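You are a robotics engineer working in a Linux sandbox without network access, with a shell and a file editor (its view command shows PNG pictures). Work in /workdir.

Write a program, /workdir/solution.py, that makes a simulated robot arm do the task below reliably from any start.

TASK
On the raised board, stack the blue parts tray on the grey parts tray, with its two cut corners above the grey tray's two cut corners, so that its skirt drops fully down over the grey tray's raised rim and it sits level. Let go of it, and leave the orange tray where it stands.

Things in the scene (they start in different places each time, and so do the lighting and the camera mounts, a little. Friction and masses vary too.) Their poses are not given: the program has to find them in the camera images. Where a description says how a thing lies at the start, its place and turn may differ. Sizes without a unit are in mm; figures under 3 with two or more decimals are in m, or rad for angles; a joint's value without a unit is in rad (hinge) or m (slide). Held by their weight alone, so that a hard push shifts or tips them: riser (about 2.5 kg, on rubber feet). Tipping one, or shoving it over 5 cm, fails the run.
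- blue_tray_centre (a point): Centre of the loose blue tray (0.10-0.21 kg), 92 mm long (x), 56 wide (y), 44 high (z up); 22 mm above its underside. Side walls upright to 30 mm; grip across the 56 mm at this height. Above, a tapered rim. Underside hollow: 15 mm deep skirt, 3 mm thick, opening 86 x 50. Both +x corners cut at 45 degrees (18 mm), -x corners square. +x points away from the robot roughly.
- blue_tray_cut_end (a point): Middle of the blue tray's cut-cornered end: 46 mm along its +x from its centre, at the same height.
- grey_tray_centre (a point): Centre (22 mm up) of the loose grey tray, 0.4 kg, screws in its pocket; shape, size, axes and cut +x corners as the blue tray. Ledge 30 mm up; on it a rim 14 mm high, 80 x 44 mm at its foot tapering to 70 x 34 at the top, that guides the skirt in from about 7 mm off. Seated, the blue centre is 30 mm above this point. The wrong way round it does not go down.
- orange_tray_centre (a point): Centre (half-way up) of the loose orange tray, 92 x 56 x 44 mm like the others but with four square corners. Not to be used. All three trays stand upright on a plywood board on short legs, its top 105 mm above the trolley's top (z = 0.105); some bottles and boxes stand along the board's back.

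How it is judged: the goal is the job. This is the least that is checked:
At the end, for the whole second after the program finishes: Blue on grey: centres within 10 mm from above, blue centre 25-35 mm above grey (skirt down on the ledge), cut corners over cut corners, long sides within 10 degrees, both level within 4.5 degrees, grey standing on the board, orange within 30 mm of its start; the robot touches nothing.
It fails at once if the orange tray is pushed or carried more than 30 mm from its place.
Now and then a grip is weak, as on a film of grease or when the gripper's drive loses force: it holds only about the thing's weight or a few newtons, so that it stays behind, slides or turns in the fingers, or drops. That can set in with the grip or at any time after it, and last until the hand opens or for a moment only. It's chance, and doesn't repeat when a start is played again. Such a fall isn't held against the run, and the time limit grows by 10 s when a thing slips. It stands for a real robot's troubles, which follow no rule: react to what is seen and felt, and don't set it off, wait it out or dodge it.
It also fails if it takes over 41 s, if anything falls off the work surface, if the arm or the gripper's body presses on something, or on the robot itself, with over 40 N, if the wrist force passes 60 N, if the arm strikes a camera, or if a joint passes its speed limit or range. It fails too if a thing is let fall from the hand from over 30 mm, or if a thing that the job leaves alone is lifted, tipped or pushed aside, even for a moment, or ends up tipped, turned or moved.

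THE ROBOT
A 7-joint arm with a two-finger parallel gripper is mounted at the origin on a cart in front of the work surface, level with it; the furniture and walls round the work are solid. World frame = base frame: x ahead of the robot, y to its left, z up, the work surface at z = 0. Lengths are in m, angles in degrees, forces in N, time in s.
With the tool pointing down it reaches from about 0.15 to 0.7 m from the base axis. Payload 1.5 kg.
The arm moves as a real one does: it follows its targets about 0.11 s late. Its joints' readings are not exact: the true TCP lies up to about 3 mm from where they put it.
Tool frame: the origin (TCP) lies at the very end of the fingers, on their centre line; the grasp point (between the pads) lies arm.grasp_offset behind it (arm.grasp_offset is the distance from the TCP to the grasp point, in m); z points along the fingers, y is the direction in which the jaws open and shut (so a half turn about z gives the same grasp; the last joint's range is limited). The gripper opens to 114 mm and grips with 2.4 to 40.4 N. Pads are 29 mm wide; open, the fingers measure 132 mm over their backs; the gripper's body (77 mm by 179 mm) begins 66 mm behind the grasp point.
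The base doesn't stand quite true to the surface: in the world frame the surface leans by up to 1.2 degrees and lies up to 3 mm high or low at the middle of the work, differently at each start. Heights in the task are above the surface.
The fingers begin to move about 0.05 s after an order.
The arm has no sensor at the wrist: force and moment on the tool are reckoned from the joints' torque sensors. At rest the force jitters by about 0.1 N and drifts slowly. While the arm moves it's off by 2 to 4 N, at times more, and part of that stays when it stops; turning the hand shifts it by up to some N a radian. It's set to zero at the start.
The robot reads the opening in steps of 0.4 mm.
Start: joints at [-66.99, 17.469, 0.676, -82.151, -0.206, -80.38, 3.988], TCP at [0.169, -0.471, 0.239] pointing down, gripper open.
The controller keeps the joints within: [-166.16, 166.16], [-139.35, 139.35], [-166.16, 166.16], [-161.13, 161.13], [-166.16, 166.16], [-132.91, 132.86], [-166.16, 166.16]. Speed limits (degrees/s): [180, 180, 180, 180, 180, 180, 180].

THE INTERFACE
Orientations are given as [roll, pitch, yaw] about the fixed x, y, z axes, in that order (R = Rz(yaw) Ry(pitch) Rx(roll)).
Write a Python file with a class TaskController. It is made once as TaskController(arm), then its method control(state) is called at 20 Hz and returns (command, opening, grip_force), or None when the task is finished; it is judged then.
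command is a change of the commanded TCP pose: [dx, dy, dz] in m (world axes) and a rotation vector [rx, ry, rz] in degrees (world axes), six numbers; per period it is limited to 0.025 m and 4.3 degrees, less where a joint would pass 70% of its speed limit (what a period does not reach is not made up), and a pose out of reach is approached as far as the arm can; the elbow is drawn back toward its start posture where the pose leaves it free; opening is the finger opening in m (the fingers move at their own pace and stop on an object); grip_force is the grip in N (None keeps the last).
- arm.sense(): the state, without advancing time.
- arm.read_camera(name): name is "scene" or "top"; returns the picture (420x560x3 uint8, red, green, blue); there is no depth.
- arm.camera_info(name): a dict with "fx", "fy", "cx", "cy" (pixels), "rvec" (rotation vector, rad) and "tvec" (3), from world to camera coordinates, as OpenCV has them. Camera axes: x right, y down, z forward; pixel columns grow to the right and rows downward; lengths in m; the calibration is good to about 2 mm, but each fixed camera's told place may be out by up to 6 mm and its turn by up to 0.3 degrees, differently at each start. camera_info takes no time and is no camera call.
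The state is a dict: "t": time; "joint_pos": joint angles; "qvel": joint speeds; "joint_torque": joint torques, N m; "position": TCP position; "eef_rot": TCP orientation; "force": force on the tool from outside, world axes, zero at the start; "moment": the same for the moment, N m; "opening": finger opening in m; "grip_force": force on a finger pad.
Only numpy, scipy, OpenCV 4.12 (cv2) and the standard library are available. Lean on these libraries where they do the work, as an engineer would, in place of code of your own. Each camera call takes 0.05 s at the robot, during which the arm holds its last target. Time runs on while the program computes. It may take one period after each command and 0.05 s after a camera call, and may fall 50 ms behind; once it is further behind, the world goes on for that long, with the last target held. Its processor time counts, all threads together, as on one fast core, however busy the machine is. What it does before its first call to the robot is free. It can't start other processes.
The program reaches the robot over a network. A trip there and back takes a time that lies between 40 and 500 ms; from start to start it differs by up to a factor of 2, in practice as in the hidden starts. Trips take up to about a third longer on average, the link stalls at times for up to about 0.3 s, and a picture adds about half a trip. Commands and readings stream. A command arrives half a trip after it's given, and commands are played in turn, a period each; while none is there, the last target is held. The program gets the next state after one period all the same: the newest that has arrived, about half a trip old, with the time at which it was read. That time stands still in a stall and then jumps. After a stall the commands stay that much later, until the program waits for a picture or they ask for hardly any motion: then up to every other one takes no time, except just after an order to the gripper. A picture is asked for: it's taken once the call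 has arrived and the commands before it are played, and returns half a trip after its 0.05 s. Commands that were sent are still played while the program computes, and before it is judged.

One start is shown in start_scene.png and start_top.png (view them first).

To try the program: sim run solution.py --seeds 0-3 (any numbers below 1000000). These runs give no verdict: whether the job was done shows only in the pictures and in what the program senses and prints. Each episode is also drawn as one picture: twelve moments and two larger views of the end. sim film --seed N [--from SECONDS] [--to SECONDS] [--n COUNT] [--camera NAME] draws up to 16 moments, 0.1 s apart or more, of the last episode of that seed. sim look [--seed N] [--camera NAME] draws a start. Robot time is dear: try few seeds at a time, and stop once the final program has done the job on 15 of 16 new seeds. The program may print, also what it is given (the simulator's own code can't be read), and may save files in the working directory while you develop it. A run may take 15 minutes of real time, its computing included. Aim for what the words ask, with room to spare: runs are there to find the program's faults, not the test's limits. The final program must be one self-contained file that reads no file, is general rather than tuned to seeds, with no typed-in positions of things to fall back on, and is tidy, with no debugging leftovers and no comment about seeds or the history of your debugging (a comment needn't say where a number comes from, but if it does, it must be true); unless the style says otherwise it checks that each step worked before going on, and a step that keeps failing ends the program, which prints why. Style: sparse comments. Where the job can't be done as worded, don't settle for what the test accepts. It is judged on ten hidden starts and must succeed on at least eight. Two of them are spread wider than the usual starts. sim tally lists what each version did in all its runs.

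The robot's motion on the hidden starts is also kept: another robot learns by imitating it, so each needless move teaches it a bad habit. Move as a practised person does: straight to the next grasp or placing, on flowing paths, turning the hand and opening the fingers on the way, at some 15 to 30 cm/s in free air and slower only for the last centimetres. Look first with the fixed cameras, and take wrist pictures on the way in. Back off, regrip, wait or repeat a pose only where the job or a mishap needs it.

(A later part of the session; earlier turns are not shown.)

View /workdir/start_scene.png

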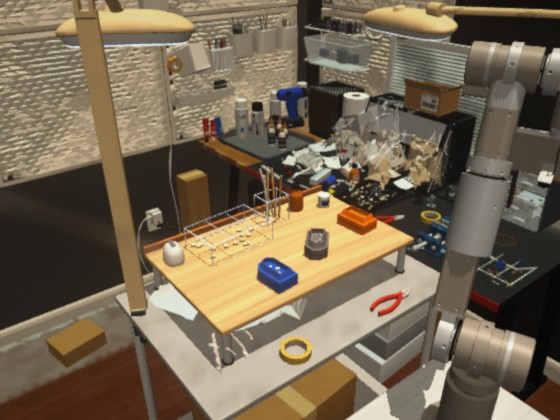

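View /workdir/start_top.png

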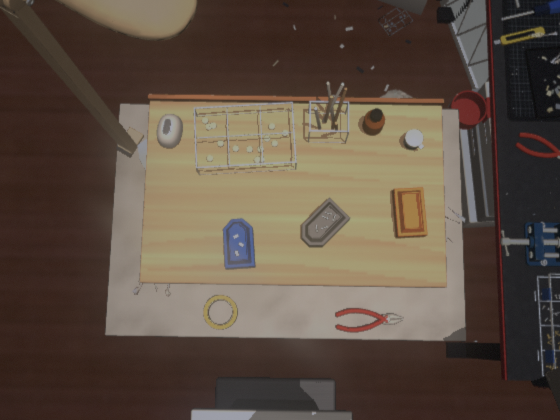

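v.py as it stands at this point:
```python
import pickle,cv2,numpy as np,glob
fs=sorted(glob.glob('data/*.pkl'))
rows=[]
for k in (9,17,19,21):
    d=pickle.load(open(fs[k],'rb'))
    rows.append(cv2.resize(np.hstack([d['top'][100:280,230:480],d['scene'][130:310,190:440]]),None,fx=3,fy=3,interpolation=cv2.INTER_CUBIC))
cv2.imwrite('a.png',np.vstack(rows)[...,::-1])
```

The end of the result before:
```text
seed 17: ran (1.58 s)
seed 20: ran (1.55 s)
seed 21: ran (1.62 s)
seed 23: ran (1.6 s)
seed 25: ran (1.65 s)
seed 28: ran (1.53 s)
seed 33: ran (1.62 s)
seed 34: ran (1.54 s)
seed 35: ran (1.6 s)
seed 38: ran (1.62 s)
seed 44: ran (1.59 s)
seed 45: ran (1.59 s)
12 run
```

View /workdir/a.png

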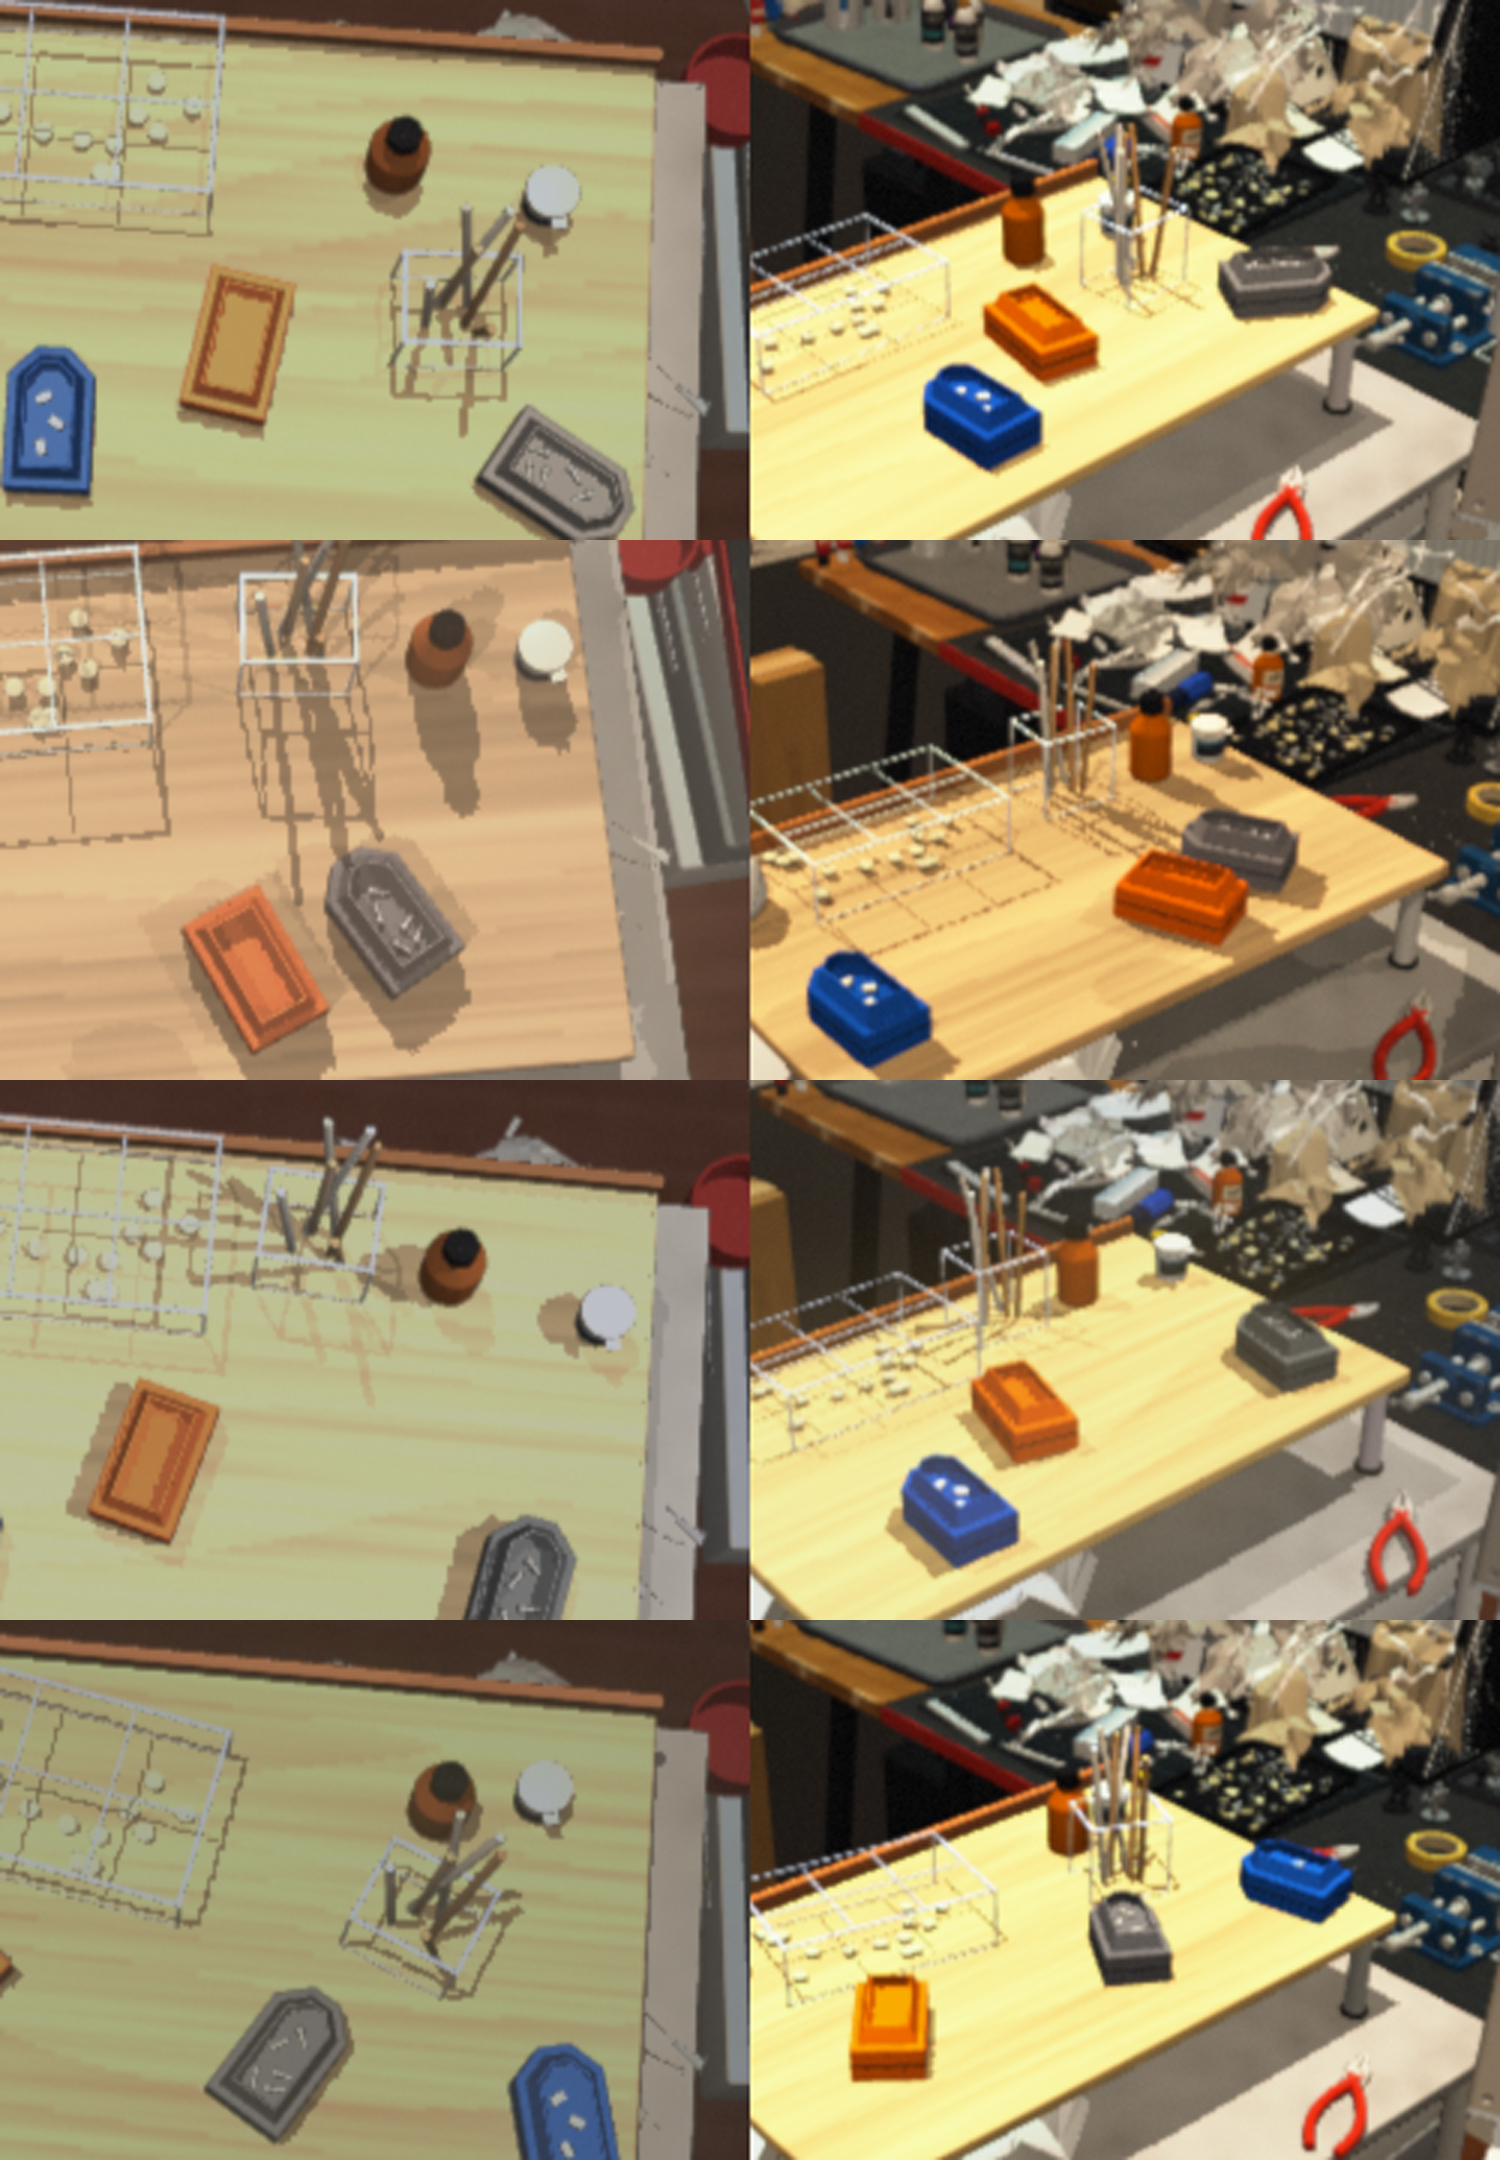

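```bash
cd /workdir; cat > v.py <<'E'
import pickle,cv2,numpy as np,glob
fs=sorted(glob.glob('data/*.pkl'))
rows=[]
for f in fs:
    d=pickle.load(open(f,'rb'))
    r=[]
    for n,sl in (('top',np.s_[80:310,110:470]),('scene',np.s_[140:370,120:480])):
        I=d[n].astype(np.float32)+4;Y=(I[...,0]+I[...,1])/2
        c=np.log(Y/I[...,2])
        w=np.median(c[180:260,200:380]) if n=='top' else np.median(c[235:275,240:330])
        print(n,round(w,2),end=' ')
        r.append(cv2.applyColorMap(np.clip((c[sl]-w+.8)*220,0,255).astype(np.uint8),cv2.COLORMAP_TURBO))
    rows.append(np.hstack(r))
cv2.imwrite('a.png',np.vstack([np.hstack(rows[i:i+3]) for i in range(0,24,3)]))
E
python3 v.py
```

View /workdir/a.png

```text
top 0.43 scene 0.59 top 0.4 scene 0.54 top 0.39 scene 0.55 top 0.39 scene 0.57 top 0.31 scene 0.39 top 0.33 scene 0.42 top 0.31 scene 0.45 top 0.34 scene 0.43 top 0.36 scene 0.53 top 0.34 scene 0.41 top 0.41 scene 0.55 top 0.4 scene 0.65 top 0.42 scene 0.58 top 0.4 scene 0.54 top 0.33 scene 0.39 top 0.42 scene 0.58 top 0.36 scene 0.52 top 0.38 scene 0.59 top 0.34 scene 0.46 top 0.28 scene 0.44 top 0.38 scene 0.67 top 0.33 scene 0.44 top 0.39 scene 0.51 top 0.44 scene 0.64
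```

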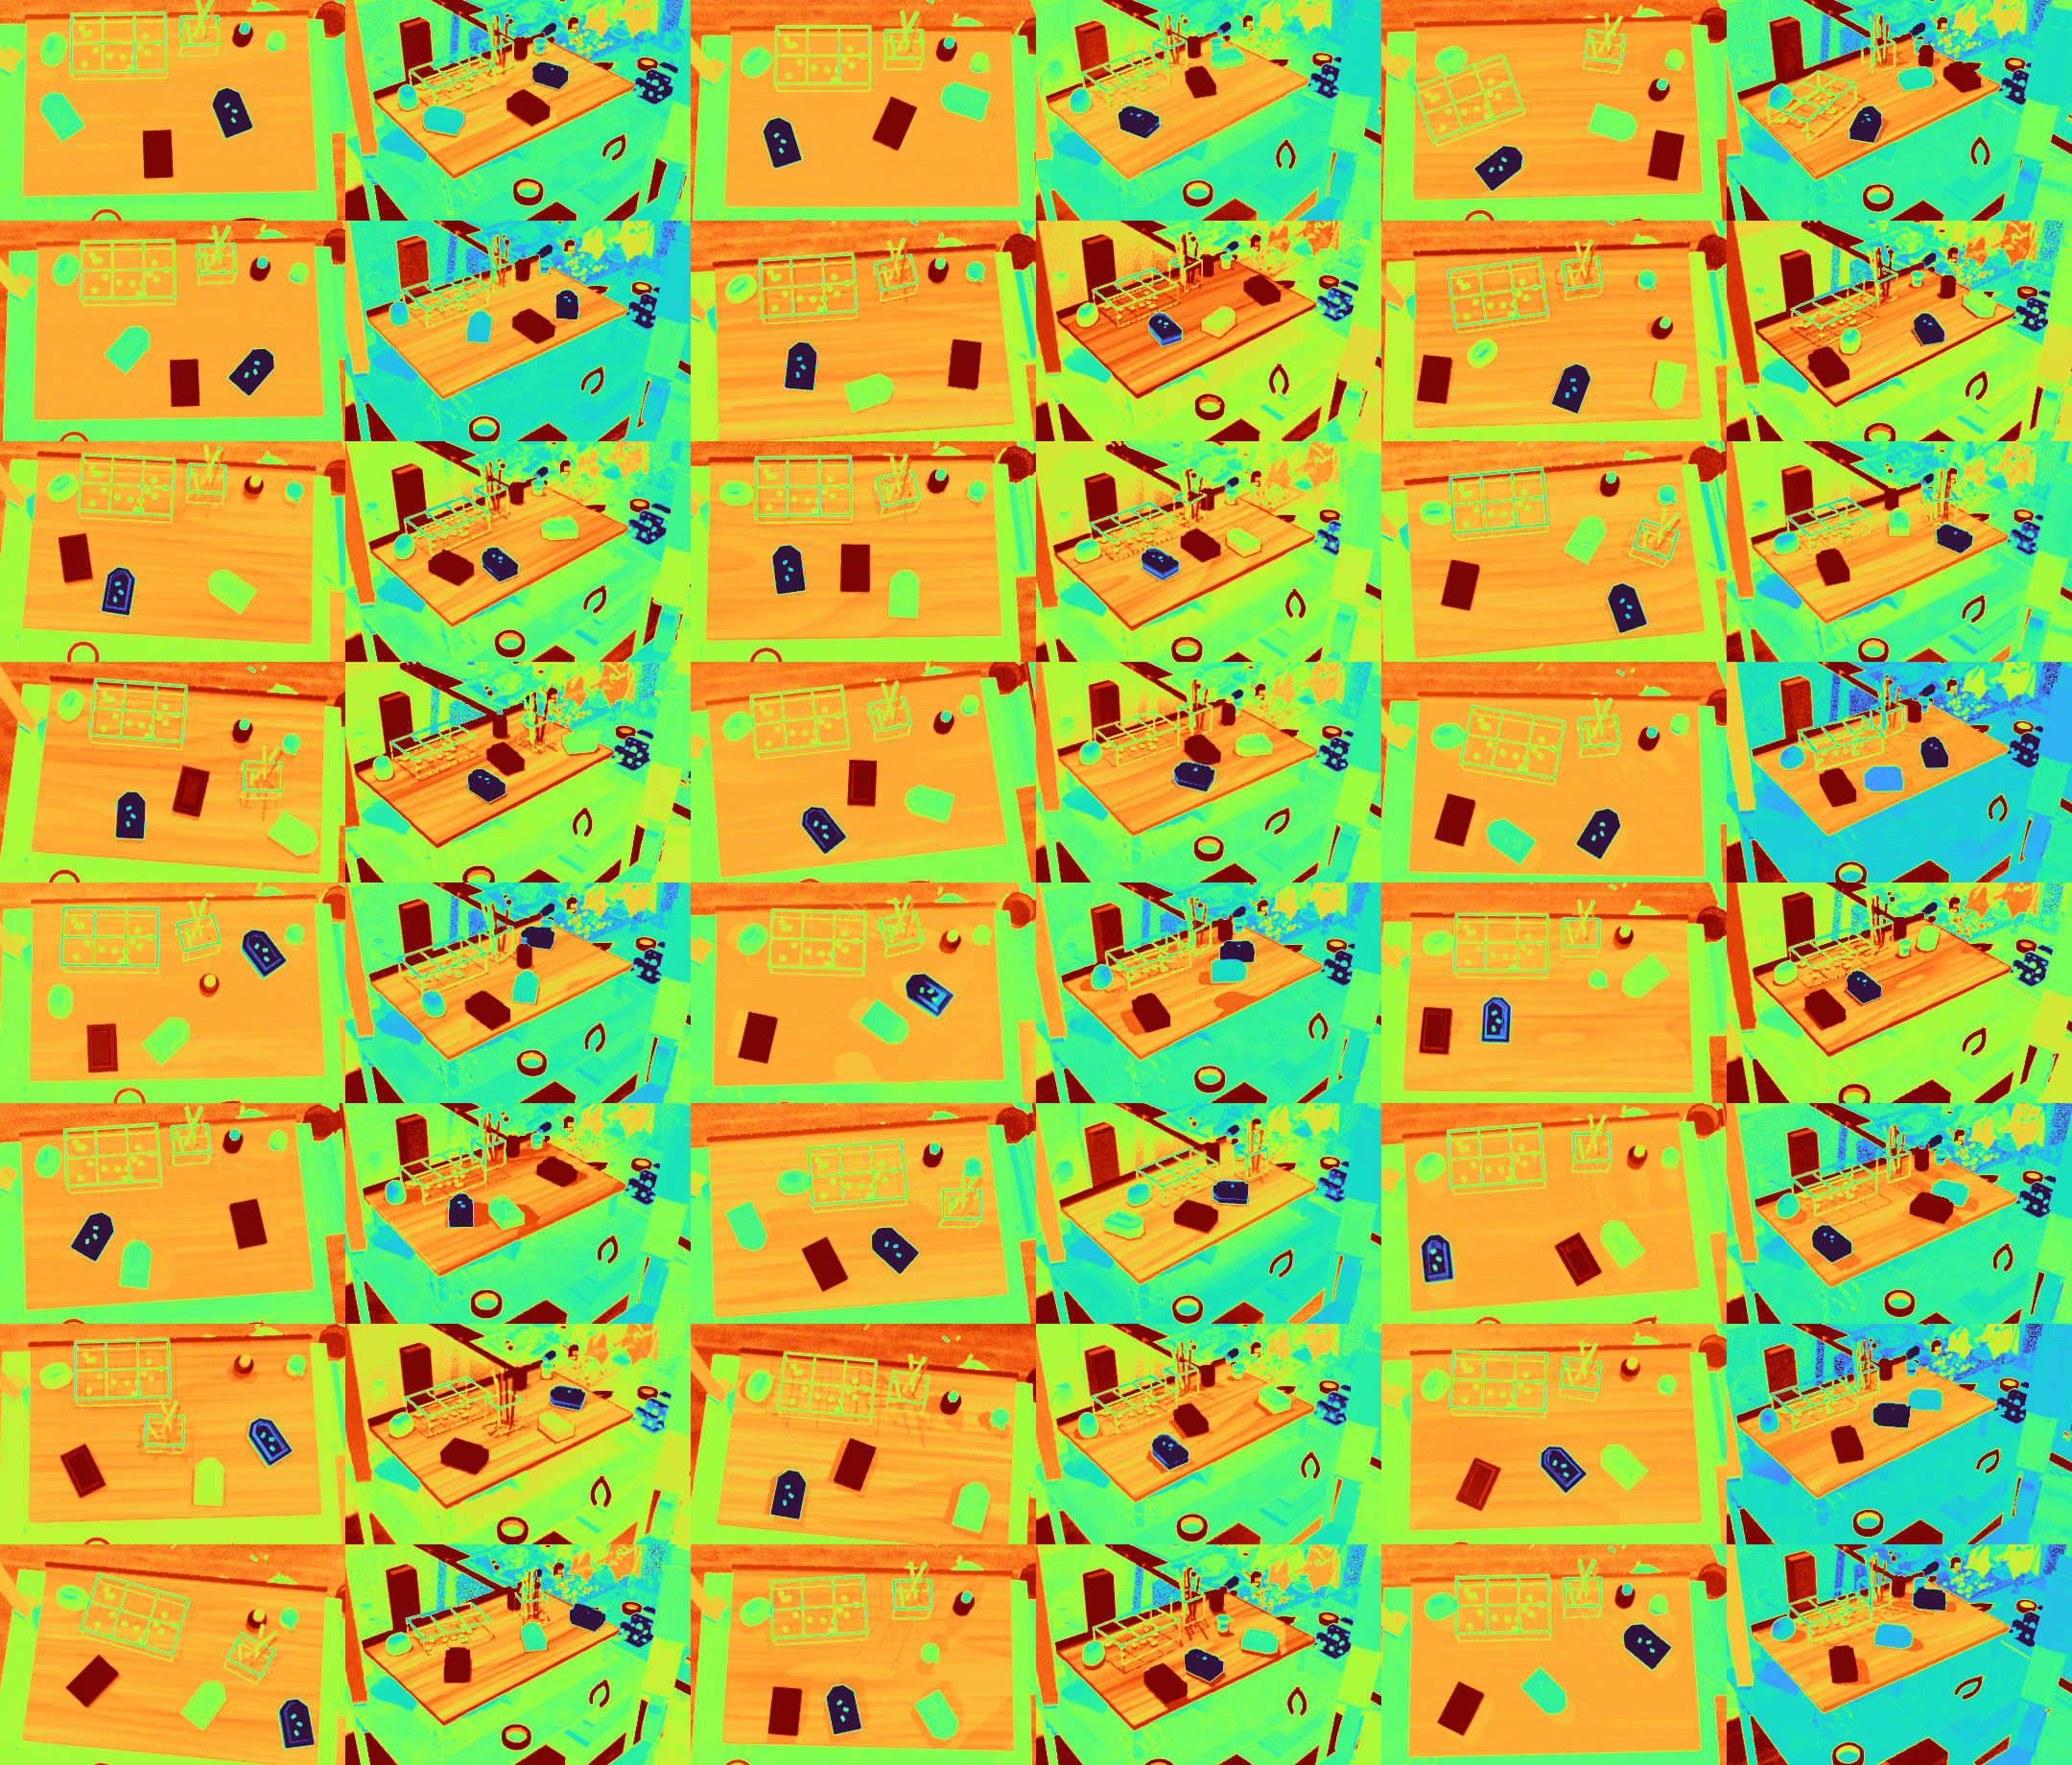

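```bash
cd /workdir; cat > vis.py <<'E'
"""Stack the blue parts tray on the grey one, using two fixed cameras and the arm's own senses."""
from collections import namedtuple
from itertools import product

import cv2
import numpy as np
from scipy.ndimage import convolve1d
from scipy.optimize import least_squares
from scipy.spatial.transform import Rotation

cv2.setNumThreads(1)

BOARD_Z = 0.105
TRAY_HALF = np.array([0.046, 0.028, 0.022])
SEAT = 0.030
FINGER_THICKNESS = 0.009
BLUE_WARMTH = -0.22


def octagon(inset, z):
    """Corners of a tray's cross-section, `inset` inside its walls."""
    a, b = TRAY_HALF[:2] - inset
    cut = 0.018 - inset * (2 - np.sqrt(2))
    return [[x, s * y, z] for x, y in ((-a, b), (a - cut, b), (a, b - cut)) for s in (1, -1)]


TRAY_SOLIDS = (np.array(octagon(0, -0.022) + octagon(0, 0.008)),
               np.array(octagon(0.006, 0.008) + octagon(0.011, 0.022)))


# ---------------------------------------------------------------- geometry

def pose(position=(0, 0, 0), rotvec=(0, 0, 0)):
    T = np.eye(4)
    T[:3, :3] = cv2.Rodrigues(np.array(rotvec, float))[0]
    T[:3, 3] = position
    return T


def apply(T, points):
    return points @ T[:3, :3].T + T[:3, 3]


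def rotvec_of(T):
    return Rotation.from_matrix(T[:3, :3]).as_rotvec()


def yaw_of(T):
    return np.arctan2(T[1, 0], T[0, 0])


def wrap(angle):
    return (angle + np.pi) % (2 * np.pi) - np.pi


inv = np.linalg.inv


# ---------------------------------------------------------------- vision

Edges = namedtuple("Edges", "points normals offsets share")


class View:
    """One picture. Its warmth, the log of yellow over blue, is nearly free of shadows."""

    def __init__(self, name, image, info):
        self.name = name
        self.focal = np.array([info["fx"], info["fy"]])
        self.centre = np.array([info["cx"], info["cy"]])
        self.told = pose(info["tvec"], info["rvec"])
        self.camera = self.told
        rgb = image.astype(np.float32) + 4
        self.yellow = (rgb[..., 0] + rgb[..., 1]) / 2
        self.blue = np.ascontiguousarray(rgb[..., 2])
        self.warmth = np.log(self.yellow / self.blue)

    def project(self, points, camera=None):
        p = apply(self.camera if camera is None else camera, points)
        return p[:, :2] / p[:, 2:] * self.focal + self.centre

    def lift(self, pixels, z):
        """World points at height z that are seen at these pixels."""
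        eye = inv(self.camera)
        rays = np.c_[(pixels - self.centre) / self.focal, np.ones(len(pixels))] @ eye[:3, :3].T
        return eye[:3, 3] + rays * ((z - eye[2, 3]) / rays[:, 2])[:, None]

    def silhouette(self, T, corner=(0, 0), shape=None):
        mask = np.zeros(shape or self.warmth.shape, np.uint8)
        for solid in TRAY_SOLIDS:
            uv = np.round((self.project(apply(T, solid)) - corner) * 16).astype(np.int32)
            cv2.fillConvexPoly(mask, cv2.convexHull(uv), 1, shift=4)
        return mask

    def outline(self, T):
        """Points on a tray's outline, in its own frame, and their outward normals in the picture."""
        hulls = []
        for solid in TRAY_SOLIDS:
            uv = self.project(apply(T, solid))
            order = cv2.convexHull(uv.astype(np.float32), returnPoints=False).ravel()
            step = np.roll(uv[order], -1, 0) - uv[order]
            length = np.linalg.norm(step, axis=1)
            hulls.append((solid[order], uv[order], step[:, ::-1] * [1, -1] / length[:, None], length))
        points, normals = [], []
        for (corners, _, normal, length), (_, other, other_normal, _) in zip(hulls, hulls[::-1]):
            counts = (length / 1.5).astype(int) * (length > 4)
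            side = np.repeat(np.arange(len(counts)), counts)
            along = np.concatenate([np.linspace(1.5 / l, 1 - 1.5 / l, n) for l, n in zip(length, counts)])
            p = corners[side] + along[:, None] * (np.roll(corners, -1, 0) - corners)[side]
            outside = self.project(apply(T, p)) @ other_normal.T - (other * other_normal).sum(1)
            keep = outside.max(1) > 0.7
            points.append(p[keep])
            normals.append(normal[side][keep])
        return np.vstack(points), np.vstack(normals)

    def hidden(self, points, boxes):
        """Which world points lie behind one of the boxes (pose, half sizes)."""
        hit = np.zeros(len(points), bool)
        for T, half in boxes:
            start = apply(inv(T), points)
            ray = inv(self.camera @ T)[:3, 3] - start
            a, b = (-half - start) / ray, (half - start) / ray
            hit |= np.minimum(a, b).max(1).clip(0) < np.maximum(a, b).min(1)
        return hit

    def member(self, colour):
        """Mask of the pixels that have a tray's colour."""
        if colour == "blue":
            return self.warmth < BLUE_WARMTH
        return (self.warmth > BLUE_WARMTH) & (self.warmth < self.grey_limit)

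    def edges(self, colour, T, reach, boxes=()):
        """Measure the tray's outline within `reach` pixels of where pose T puts it."""
        points, normals = self.outline(T)
        total = len(points)
        seen = ~self.hidden(apply(T, points), boxes)
        points, normals = points[seen], normals[seen]
        if not len(points):
            return Edges(points, normals, np.zeros(0), 0.0)
        uv = self.project(apply(T, points))
        span = np.arange(-reach - 2, reach + 2.1, 0.5)
        grid = (uv[:, None] + span[:, None] * normals[:, None]).astype(np.float32)
        yellow, blue = (cv2.remap(c, grid, None, cv2.INTER_LINEAR, borderMode=cv2.BORDER_REPLICATE)
                        for c in (self.yellow, self.blue))
        warmth = np.log(yellow / blue)
        inside = warmth < (BLUE_WARMTH if colour == "blue" else self.grey_limit)
        crossing = inside[:, 4:-5] & ~inside[:, 5:-4] & inside[:, 1:-8] & ~inside[:, 8:-1]
        if colour == "grey":
            crossing &= (warmth[:, 1:-8] > BLUE_WARMTH) & (warmth[:, 8:-1] < self.wood + 0.25)
        first = np.argmin(np.where(crossing, np.abs(span[4:-5]), np.inf), 1)
        # Unmix the pixels across the edge: this measure is zero on the background, lit or shaded.
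        window = first[:, None] + np.arange(1, 9)
        yellow, blue = (np.take_along_axis(c, window, 1) for c in (yellow, blue))
        tray = blue - yellow * (blue[:, -1:] / yellow[:, -1:])
        cover = (tray / np.maximum(tray[:, :2].mean(1, keepdims=True), 1e-3)).clip(0, 1)
        depth = span[first + 1] + 0.5 * (cover.sum(1) - 0.5)
        ok = crossing.any(1)
        return Edges(points[ok], normals[ok], ((uv * normals).sum(1) + depth)[ok], ok.sum() / total)

    def misfit(self, edges, T, camera=None):
        return (self.project(apply(T, edges.points), camera) * edges.normals).sum(1) - edges.offsets

    def match(self, colour, T, reach):
        """Slide pose T, level, to where its silhouette best covers the colour; gives (score, pose)."""
        half = 36
        uv = self.project(T[None, :3, 3])[0]
        middle = np.round(uv)
        mask = self.silhouette(T, middle - half, (2 * half + 1,) * 2)
        ring = cv2.dilate(mask, np.ones((7, 7), np.uint8)) - mask
        template = (mask / mask.sum() - 0.5 * ring / ring.sum()).astype(np.float32)
        patch = cv2.getRectSubPix(self.member(colour).astype(np.uint8), (2 * (half + reach) + 1,) * 2,
                                  tuple(middle), patchType=cv2.CV_32F)
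        _, score, _, where = cv2.minMaxLoc(cv2.matchTemplate(patch, template, cv2.TM_CCORR))
        moved = T.copy()
        moved[:3, 3] = self.lift((uv + where - reach)[None], T[2, 3])[0]
        return score, moved


def trace(views, colour, T, freedom, boxes=()):
    """Pull pose T onto the outline in the views. `freedom` holds how far it may shift and turn
    along its own axes. Gives the pose and, for each view, the edges that agree with it."""
    freedom = np.array(freedom)
    free = np.flatnonzero(freedom)

    def moved(x):
        d = np.zeros(6)
        d[free] = x * freedom[free]
        return T @ pose(d[:3], d[3:])

    x = np.zeros(len(free))
    for reach in (4, 2):
        found = [v.edges(colour, moved(x), reach, boxes) for v in views]
        x = least_squares(lambda x: np.concatenate([x] + [v.misfit(e, moved(x)) for v, e in zip(views, found)]),
                          x, loss="soft_l1", f_scale=0.5, max_nfev=4).x
    agreed = []
    for view, e in zip(views, found):
        ok = np.abs(view.misfit(e, moved(x))) < 0.9
        agreed.append(Edges(e.points[ok], e.normals[ok], e.offsets[ok], e.share * ok.sum() / max(len(ok), 1)))
    return moved(x), agreed


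ON_BOARD = (0.01, 0.01, 0, 0, 0, 0.2)


def blobs(mask, least):
    """Pixel lists of the mask's patches of at least this area, largest first."""
    _, labels, stats, _ = cv2.connectedComponentsWithStats(mask.astype(np.uint8))
    areas = stats[1:, cv2.CC_STAT_AREA]
    return [cv2.findNonZero((labels == k + 1).astype(np.uint8))[:, 0]
            for k in np.argsort(-areas) if areas[k] >= least]


def morph(mask, operation, size):
    kernel = cv2.getStructuringElement(cv2.MORPH_ELLIPSE, (size, size))
    return cv2.morphologyEx(mask.astype(np.uint8), operation, kernel) > 0


def find_board(top):
    """Mask of the plywood board in the top view, or None."""
    warm = (top.warmth > 0.2) & (top.yellow > 0.6 * np.percentile(top.yellow, 90))
    if not warm.any():
        return None
    top.wood = np.median(top.warmth[warm])
    wood = morph(warm & (np.abs(top.warmth - top.wood) < 0.08), cv2.MORPH_OPEN, 3)
    found = blobs(morph(wood, cv2.MORPH_CLOSE, 5), 10000)
    if not found:
        return None
    return cv2.fillConvexPoly(np.zeros(wood.shape, np.uint8), cv2.convexHull(found[0]), 1) > 0


def find_tray(top, colour, board):
    """Best pose of an upright tray in the top view, with its edges, or (None, None)."""
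    mask = top.member(colour) & board
    if colour == "blue":
        mask = morph(mask, cv2.MORPH_CLOSE, 7)
    best = None
    for pixels in blobs(morph(mask, cv2.MORPH_OPEN, 13), 500)[:3]:
        points = top.lift(pixels, BOARD_Z + TRAY_HALF[2])
        axis = np.linalg.eigh(np.cov(points[:, :2].T))[1][:, 1]
        for turn in (0, np.pi):
            start = pose(points.mean(0), (0, 0, np.arctan2(axis[1], axis[0]) + turn))
            T, (edges,) = trace([top], colour, top.match(colour, start, 8)[1], ON_BOARD)
            if best is None or edges.share > best[1].share:
                best = T, edges
            if edges.share < 0.35:
                break
        if best[1].share > 0.85:
            break
    return best or (None, None)
E
cat > t.py <<'E'
from vis import *
import pickle,glob,time
rows=[]
def draw(img,v,T,e):
    c=np.round(v.project(T[None,:3,3])[0]).astype(int);S=4
    im=cv2.resize(img[c[1]-32:c[1]+32,c[0]-32:c[0]+32],None,fx=S,fy=S,interpolation=cv2.INTER_CUBIC)
    f=lambda p:tuple(np.round((p-c+32.5)*S-.5).astype(int))
    for p in v.project(apply(T,v.outline(T)[0])): cv2.circle(im,f(p),1,(255,0,0),-1)
    for p in v.project(apply(T,e.points))-e.normals*v.misfit(e,T)[:,None]: cv2.circle(im,f(p),1,(0,255,0),-1)
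    return im
for f in sorted(glob.glob('data/0*.pkl')):
    d=pickle.load(open(f,'rb'));t=time.process_time()
    top,sc=[View(n,d[n],d[n+'_info']) for n in('top','scene')]
    b=find_board(top);top.grey_limit=top.wood-0.09
    w=sc.project(top.lift(np.argwhere(b)[::37,::-1],BOARD_Z)).astype(int)
    sc.wood=np.median(sc.warmth[w[:,1],w[:,0]]);sc.grey_limit=sc.wood-0.09
    s=f;r=[]
    for c in('blue','grey'):
        T,e=find_tray(top,c,b)
        T2,(e2,)=trace([sc],c,sc.match(c,T,12)[1],ON_BOARD)
        s+=f' | {T[:2,3].round(3)} {np.degrees(yaw_of(T)):5.0f} sh {e.share:.2f} {e2.share:.2f} bias {top.misfit(e,T).mean():.2f} {sc.misfit(e2,T2).mean():.2f} d {((T2-T)[:2,3]*1e3).round(1)} {np.degrees(wrap(yaw_of(T2)-yaw_of(T))):.1f}'
        r+=[draw(d['top'],top,T,e),draw(d['scene'],sc,T2,e2)]
    print(s,round(time.process_time()-t,2));rows.append(np.hstack(r))
cv2.imwrite('a.png',np.vstack([np.hstack(rows[i:i+2]) for i in range(8,24,2)])[...,::-1])
E
OMP_NUM_THREADS=1 python3 t.py
```

View /workdir/a.png

```text
data/000.pkl | [ 0.548 -0.153]    20 sh 0.99 0.88 bias 0.53 0.52 d [ 2.6 -1.2] -1.3 | [0.548 0.187]    34 sh 1.00 0.68 bias 0.19 0.46 d [ 4.6 -3.6] -1.9 0.06
data/001.pkl | [0.523 0.143]    18 sh 1.00 0.90 bias 0.33 0.37 d [-6.3 -6.8] -1.4 | [ 0.605 -0.226]    71 sh 1.00 0.70 bias 0.22 0.48 d [-11.2  -0.8] -1.4 0.05
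data/002.pkl | [0.457 0.075]   -53 sh 0.99 0.89 bias 0.48 0.43 d [-12.    6.5] 1.5 | [ 0.537 -0.155]  -110 sh 1.00 0.56 bias 0.36 0.39 d [-15.7  11.1] 2.8 0.05
data/003.pkl | [ 0.482 -0.196]   -43 sh 0.95 0.98 bias 0.44 0.30 d [0.2 8.7] -1.7 | [0.531 0.053]   -42 sh 1.00 0.86 bias 0.44 0.30 d [3.6 5.9] 1.6 0.05
data/004.pkl | [0.528 0.085]    -9 sh 0.95 0.59 bias 0.61 0.15 d [10.  -5.3] -2.9 | [ 0.467 -0.047]   -76 sh 1.00 0.82 bias 0.48 0.23 d [13.4 -8.1] 3.8 0.05
data/005.pkl | [ 0.459 -0.072]   -23 sh 0.95 0.88 bias 0.46 0.36 d [7.6 0. ] -2.3 | [ 0.454 -0.265]   167 sh 0.91 0.53 bias 0.62 0.15 d [10.2 -0.1] -5.2 0.04
data/006.pkl | [0.478 0.061]    -6 sh 1.00 0.95 bias 0.46 0.24 d [11.9 -3.8] -0.7 | [ 0.494 -0.163]    58 sh 1.00 1.00 bias 0.32 0.41 d [11.  -3.1] -1.3 0.04
data/007.pkl | [0.529 0.091]     7 sh 0.93 0.60 bias 0.55 0.20 d [-5.9 -1.9] -5.2 | [ 0.476 -0.137]    -5 sh 1.00 0.29 bias 0.49 0.07 d [-10.5   2.3] -12.4 0.04
data/008.pkl | [ 0.452 -0.176]    14 sh 0.76 0.83 bias 0.51 0.35 d [12.9 -6. ] -2.4 | [ 0.601 -0.114]   -37 sh 1.00 0.87 bias 0.42 0.23 d [13.7 -6. ] -1.6 0.04
data/009.pkl | [0.486 0.062]     2 sh 1.00 0.79 bias 0.46 0.41 d [-10.7  -0.4] -2.5 | [ 0.469 -0.27 ]  -121 sh 1.00 0.57 bias 0.40 0.10 d [-8.4 -4.5] 2.5 0.05
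data/010.pkl | [0.467 0.043]    32 sh 1.00 0.78 bias 0.30 0.35 d [ 5.7 -5.4] 1.3 | [ 0.492 -0.179]    67 sh 1.00 0.80 bias 0.27 0.50 d [ 3.1 -5.2] 0.5 0.05
data/011.pkl | [ 0.465 -0.123]   -31 sh 0.99 0.95 bias 0.34 0.22 d [0.  4.6] -0.6 | [0.446 0.057]    56 sh 1.00 1.00 bias 0.29 0.27 d [-1.2  5.2] 0.1 0.05
data/012.pkl | [ 0.634 -0.21 ]    36 sh 0.45 0.76 bias 0.48 0.23 d [10.8  3. ] 1.8 | [ 0.462 -0.02 ]   -49 sh 1.00 0.88 bias 0.34 0.32 d [14.1 -0.9] 2.7 0.05
data/013.pkl | [ 0.567 -0.186]    58 sh 0.57 0.77 bias 0.16 0.10 d [ 6.5 -7.7] -7.7 | [ 0.502 -0.099]  -128 sh 1.00 0.74 bias 0.13 0.08 d [ 6.6 -6.3] -0.6 0.06
data/014.pkl | [0.542 0.077]    -2 sh 0.85 0.95 bias 0.48 0.29 d [  3.6 -13.2] -1.0 | [ 0.631 -0.225]   129 sh 1.00 0.63 bias 0.34 0.34 d [  4.1 -13.2] 3.9 0.05
data/015.pkl | [0.532 0.104]   -34 sh 1.00 0.97 bias 0.48 0.22 d [-3.4  1.1] 0.3 | [0.466 0.024]   -11 sh 1.00 0.97 bias 0.10 0.23 d [-3.1  0.7] -0.4 0.05
data/016.pkl | [ 0.497 -0.1  ]    43 sh 0.87 0.78 bias 0.50 0.38 d [-9.9  2.5] -1.3 | [0.56  0.186]  -158 sh 1.00 0.72 bias 0.29 0.48 d [-7.9 -2.6] -3.9 0.05
data/017.pkl | [0.489 0.193]     3 sh 0.62 0.85 bias 0.57 0.26 d [-4.8 -4.2] -2.0 | [ 0.491 -0.177]    30 sh 1.00 0.69 bias 0.25 0.25 d [-6.2 -1.3] 1.3 0.05
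data/018.pkl | [ 0.537 -0.234]    31 sh 0.54 0.62 bias 0.64 0.40 d [ 7.9 11.3] 2.6 | [ 0.457 -0.113]    -4 sh 1.00 0.49 bias 0.43 0.01 d [ 35.1 -20.9] -0.7 0.05
data/019.pkl | [0.465 0.116]    -5 sh 1.00 0.82 bias 0.40 0.19 d [-3.6 -9.9] -2.3 | [ 0.476 -0.25 ]   -11 sh 0.98 0.83 bias 0.47 0.05 d [ -3.1 -10.7] -3.4 0.05
data/020.pkl | [ 0.507 -0.05 ]    41 sh 0.98 1.00 bias 0.51 0.30 d [  3.9 -13.7] 0.5 | [ 0.507 -0.173]    44 sh 1.00 0.92 bias 0.31 0.32 d [  3.7 -13.3] -0.8 0.05
data/021.pkl | [ 0.475 -0.276]  -171 sh 0.30 0.65 bias 0.20 0.07 d [ -7.3 -17.5] -1.2 | [ 0.5   -0.096]   -31 sh 0.99 0.69 bias 0.40 0.28 d [ -3.7 -14. ] -4.0 0.04
data/022.pkl | [0.467 0.017]    14 sh 1.00 0.99 bias 0.43 0.47 d [ 0.2 -1.6] -2.9 | [ 0.456 -0.174]  -148 sh 0.99 0.84 bias 0.41 0.51 d [ 1.9 -3.7] 2.4 0.05
data/023.pkl | [ 0.613 -0.231]    48 sh 1.00 0.98 bias 0.35 0.27 d [-3.2 10.2] 0.6 | [ 0.517 -0.028]  -137 sh 1.00 0.99 bias 0.21 0.29 d [-3.3  8.6] 0.7 0.05
```

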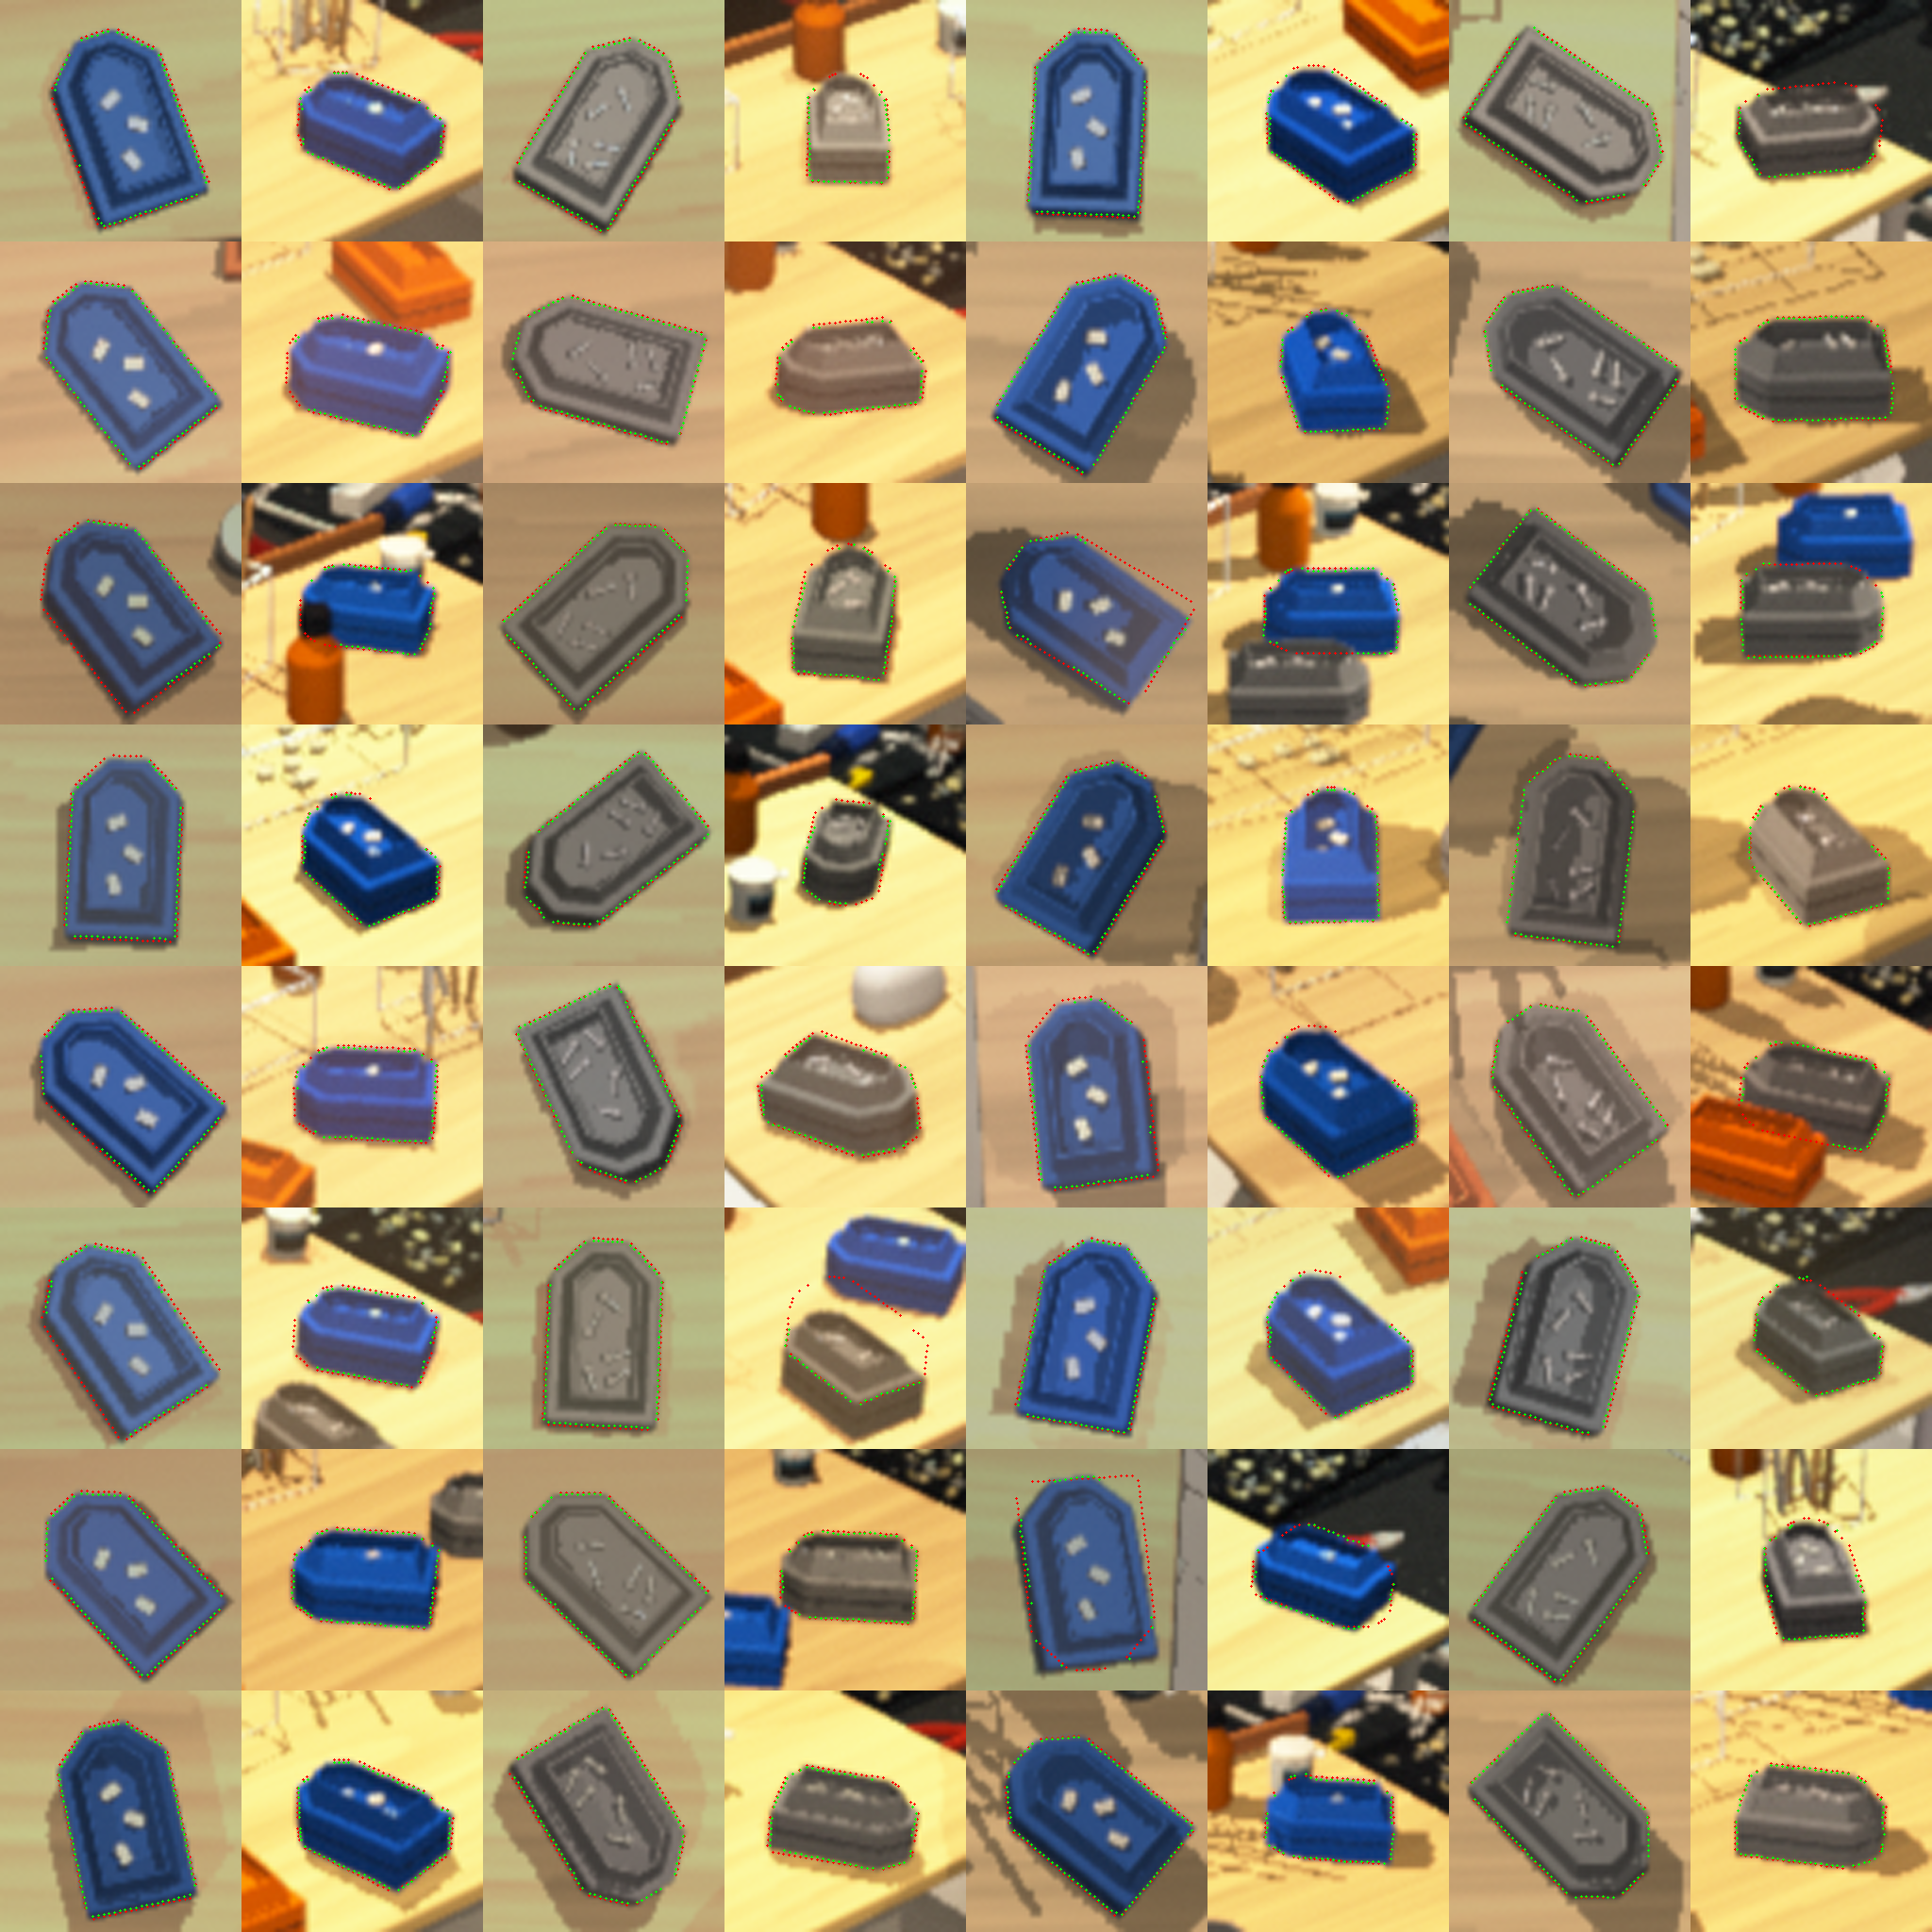

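```bash
cd /workdir; cat > t2.py <<'E'
from vis import *
import pickle,glob
np.set_printoptions(precision=2,suppress=True,linewidth=250)
for f in sorted(glob.glob('data/0*.pkl')):
    d=pickle.load(open(f,'rb'))
    top,sc=[View(n,d[n],d[n+'_info']) for n in('top','scene')]
    b=find_board(top);top.grey_limit=top.wood-0.09
    w=sc.project(top.lift(np.argwhere(b)[::37,::-1],BOARD_Z)).astype(int)
    sc.wood=np.median(sc.warmth[w[:,1],w[:,0]]);sc.grey_limit=sc.wood-0.09
    s=f[5:8]+' wood %.2f %.2f %.0f'%(top.wood,sc.wood,np.median(sc.yellow[w[:,1],w[:,0]]))
    for c in('blue','grey'):
        T,e=find_tray(top,c,b)
        T2,(e2,)=trace([sc],c,sc.match(c,T,12)[1],ON_BOARD)
        for v,t in((top,T),(sc,T2)):
            m=morph(v.silhouette(t),cv2.MORPH_ERODE,5)
            s+=f' {c[0]}{v.name[0]} {np.percentile(v.warmth[m],[50,85] if c=="blue" else [3,50,95])}'
    print(s,np.percentile(sc.yellow[m],[50,90]).round())
E
python3 t2.py
```

```text
000 wood 0.43 0.57 246 bt [-0.64 -0.63] bs [-1.04 -0.97] gt [0.07 0.09 0.11] gs [0.13 0.16 0.19] [100. 144.]
001 wood 0.40 0.52 234 bt [-0.67 -0.65] bs [-0.49 -0.3 ] gt [0.05 0.07 0.08] gs [0.15 0.2  0.28] [108. 138.]
002 wood 0.39 0.56 232 bt [-0.64 -0.62] bs [-1.14 -0.95] gt [0.08 0.1  0.11] gs [0.12 0.15 0.22] [100. 131.]
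003 wood 0.39 0.56 233 bt [-0.59 -0.56] bs [-1.07 -0.94] gt [0.04 0.06 0.07] gs [0.07 0.1  0.13] [116. 163.]
004 wood 0.32 0.46 247 bt [-0.66 -0.64] bs [-0.54 -0.24] gt [0.05 0.07 0.08] gs [0.16 0.24 0.36] [118. 160.]
005 wood 0.33 0.44 248 bt [-0.64 -0.62] bs [-1.12 -0.95] gt [0.09 0.12 0.13] gs [0.11 0.18 0.21] [ 86. 152.]
006 wood 0.32 0.45 242 bt [-0.52 -0.38] bs [-0.59 -0.36] gt [0.05 0.07 0.11] gs [0.12 0.17 0.26] [130. 168.]
007 wood 0.33 0.41 248 bt [-0.71 -0.69] bs [-0.53 -0.23] gt [0.05 0.07 0.09] gs [0.17 0.25 0.4 ] [105. 152.]
008 wood 0.35 0.51 244 bt [-0.64 -0.62] bs [-0.54 -0.33] gt [0.06 0.1  0.11] gs [0.17 0.22 0.33] [157. 190.]
009 wood 0.34 0.42 248 bt [-0.57 -0.55] bs [-1.13 -0.99] gt [0.08 0.1  0.11] gs [0.11 0.14 0.16] [ 97. 147.]
010 wood 0.40 0.56 238 bt [-0.45 -0.33] bs [-0.37 -0.26] gt [0.1  0.12 0.14] gs [0.24 0.3  0.36] [124. 152.]
011 wood 0.40 0.66 202 bt [-0.74 -0.69] bs [-1.15 -1.06] gt [0.03 0.04 0.07] gs [0.07 0.09 0.13] [ 84. 112.]
012 wood 0.41 0.57 236 bt [-0.44 -0.28] bs [-1.07 -0.87] gt [0.13 0.14 0.18] gs [0.16 0.18 0.2 ] [118. 156.]
013 wood 0.40 0.51 172 bt [-0.38 -0.09] bs [-1.03 -0.84] gt [0.05 0.08 0.11] gs [0.07 0.1  0.13] [ 88. 126.]
014 wood 0.32 0.40 250 bt [-0.43 -0.24] bs [-1.09 -0.94] gt [0.07 0.09 0.11] gs [0.1  0.14 0.17] [ 88. 145.]
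015 wood 0.43 0.61 236 bt [-0.68 -0.65] bs [-0.64 -0.49] gt [0.09 0.11 0.12] gs [0.23 0.27 0.33] [130. 165.]
016 wood 0.34 0.46 242 bt [-0.69 -0.68] bs [-0.41 -0.25] gt [0.01 0.03 0.04] gs [0.13 0.22 0.31] [114. 152.]
017 wood 0.38 0.59 213 bt [-0.41 -0.28] bs [-1.07 -0.92] gt [0.11 0.14 0.17] gs [0.15 0.18 2.36] [ 90. 121.]
018 wood 0.34 0.45 245 bt [-0.42 -0.25] bs [-0.47 -0.26] gt [0.14 0.15 0.19] gs [0.11 0.35 0.51] [148. 248.]
019 wood 0.27 0.43 238 bt [-0.79 -0.75] bs [-0.48 -0.31] gt [-0.01  0.    0.03] gs [0.09 0.16 0.26] [ 86. 117.]
020 wood 0.38 0.67 216 bt [-0.45 -0.28] bs [-1.09 -1.04] gt [0.13 0.14 0.18] gs [0.17 0.21 0.23] [ 98. 132.]
021 wood 0.33 0.43 248 bt [-0.55 -0.4 ] bs [-1.11 -1.  ] gt [0.06 0.08 0.12] gs [0.05 0.08 0.12] [ 99. 156.]
022 wood 0.39 0.53 246 bt [-0.68 -0.64] bs [-1.07 -0.97] gt [0.07 0.09 0.11] gs [0.11 0.14 0.18] [ 96. 124.]
023 wood 0.44 0.63 233 bt [-0.7  -0.65] bs [-1.09 -1.04] gt [0.06 0.08 0.09] gs [0.11 0.13 0.15] [ 95. 135.]
```

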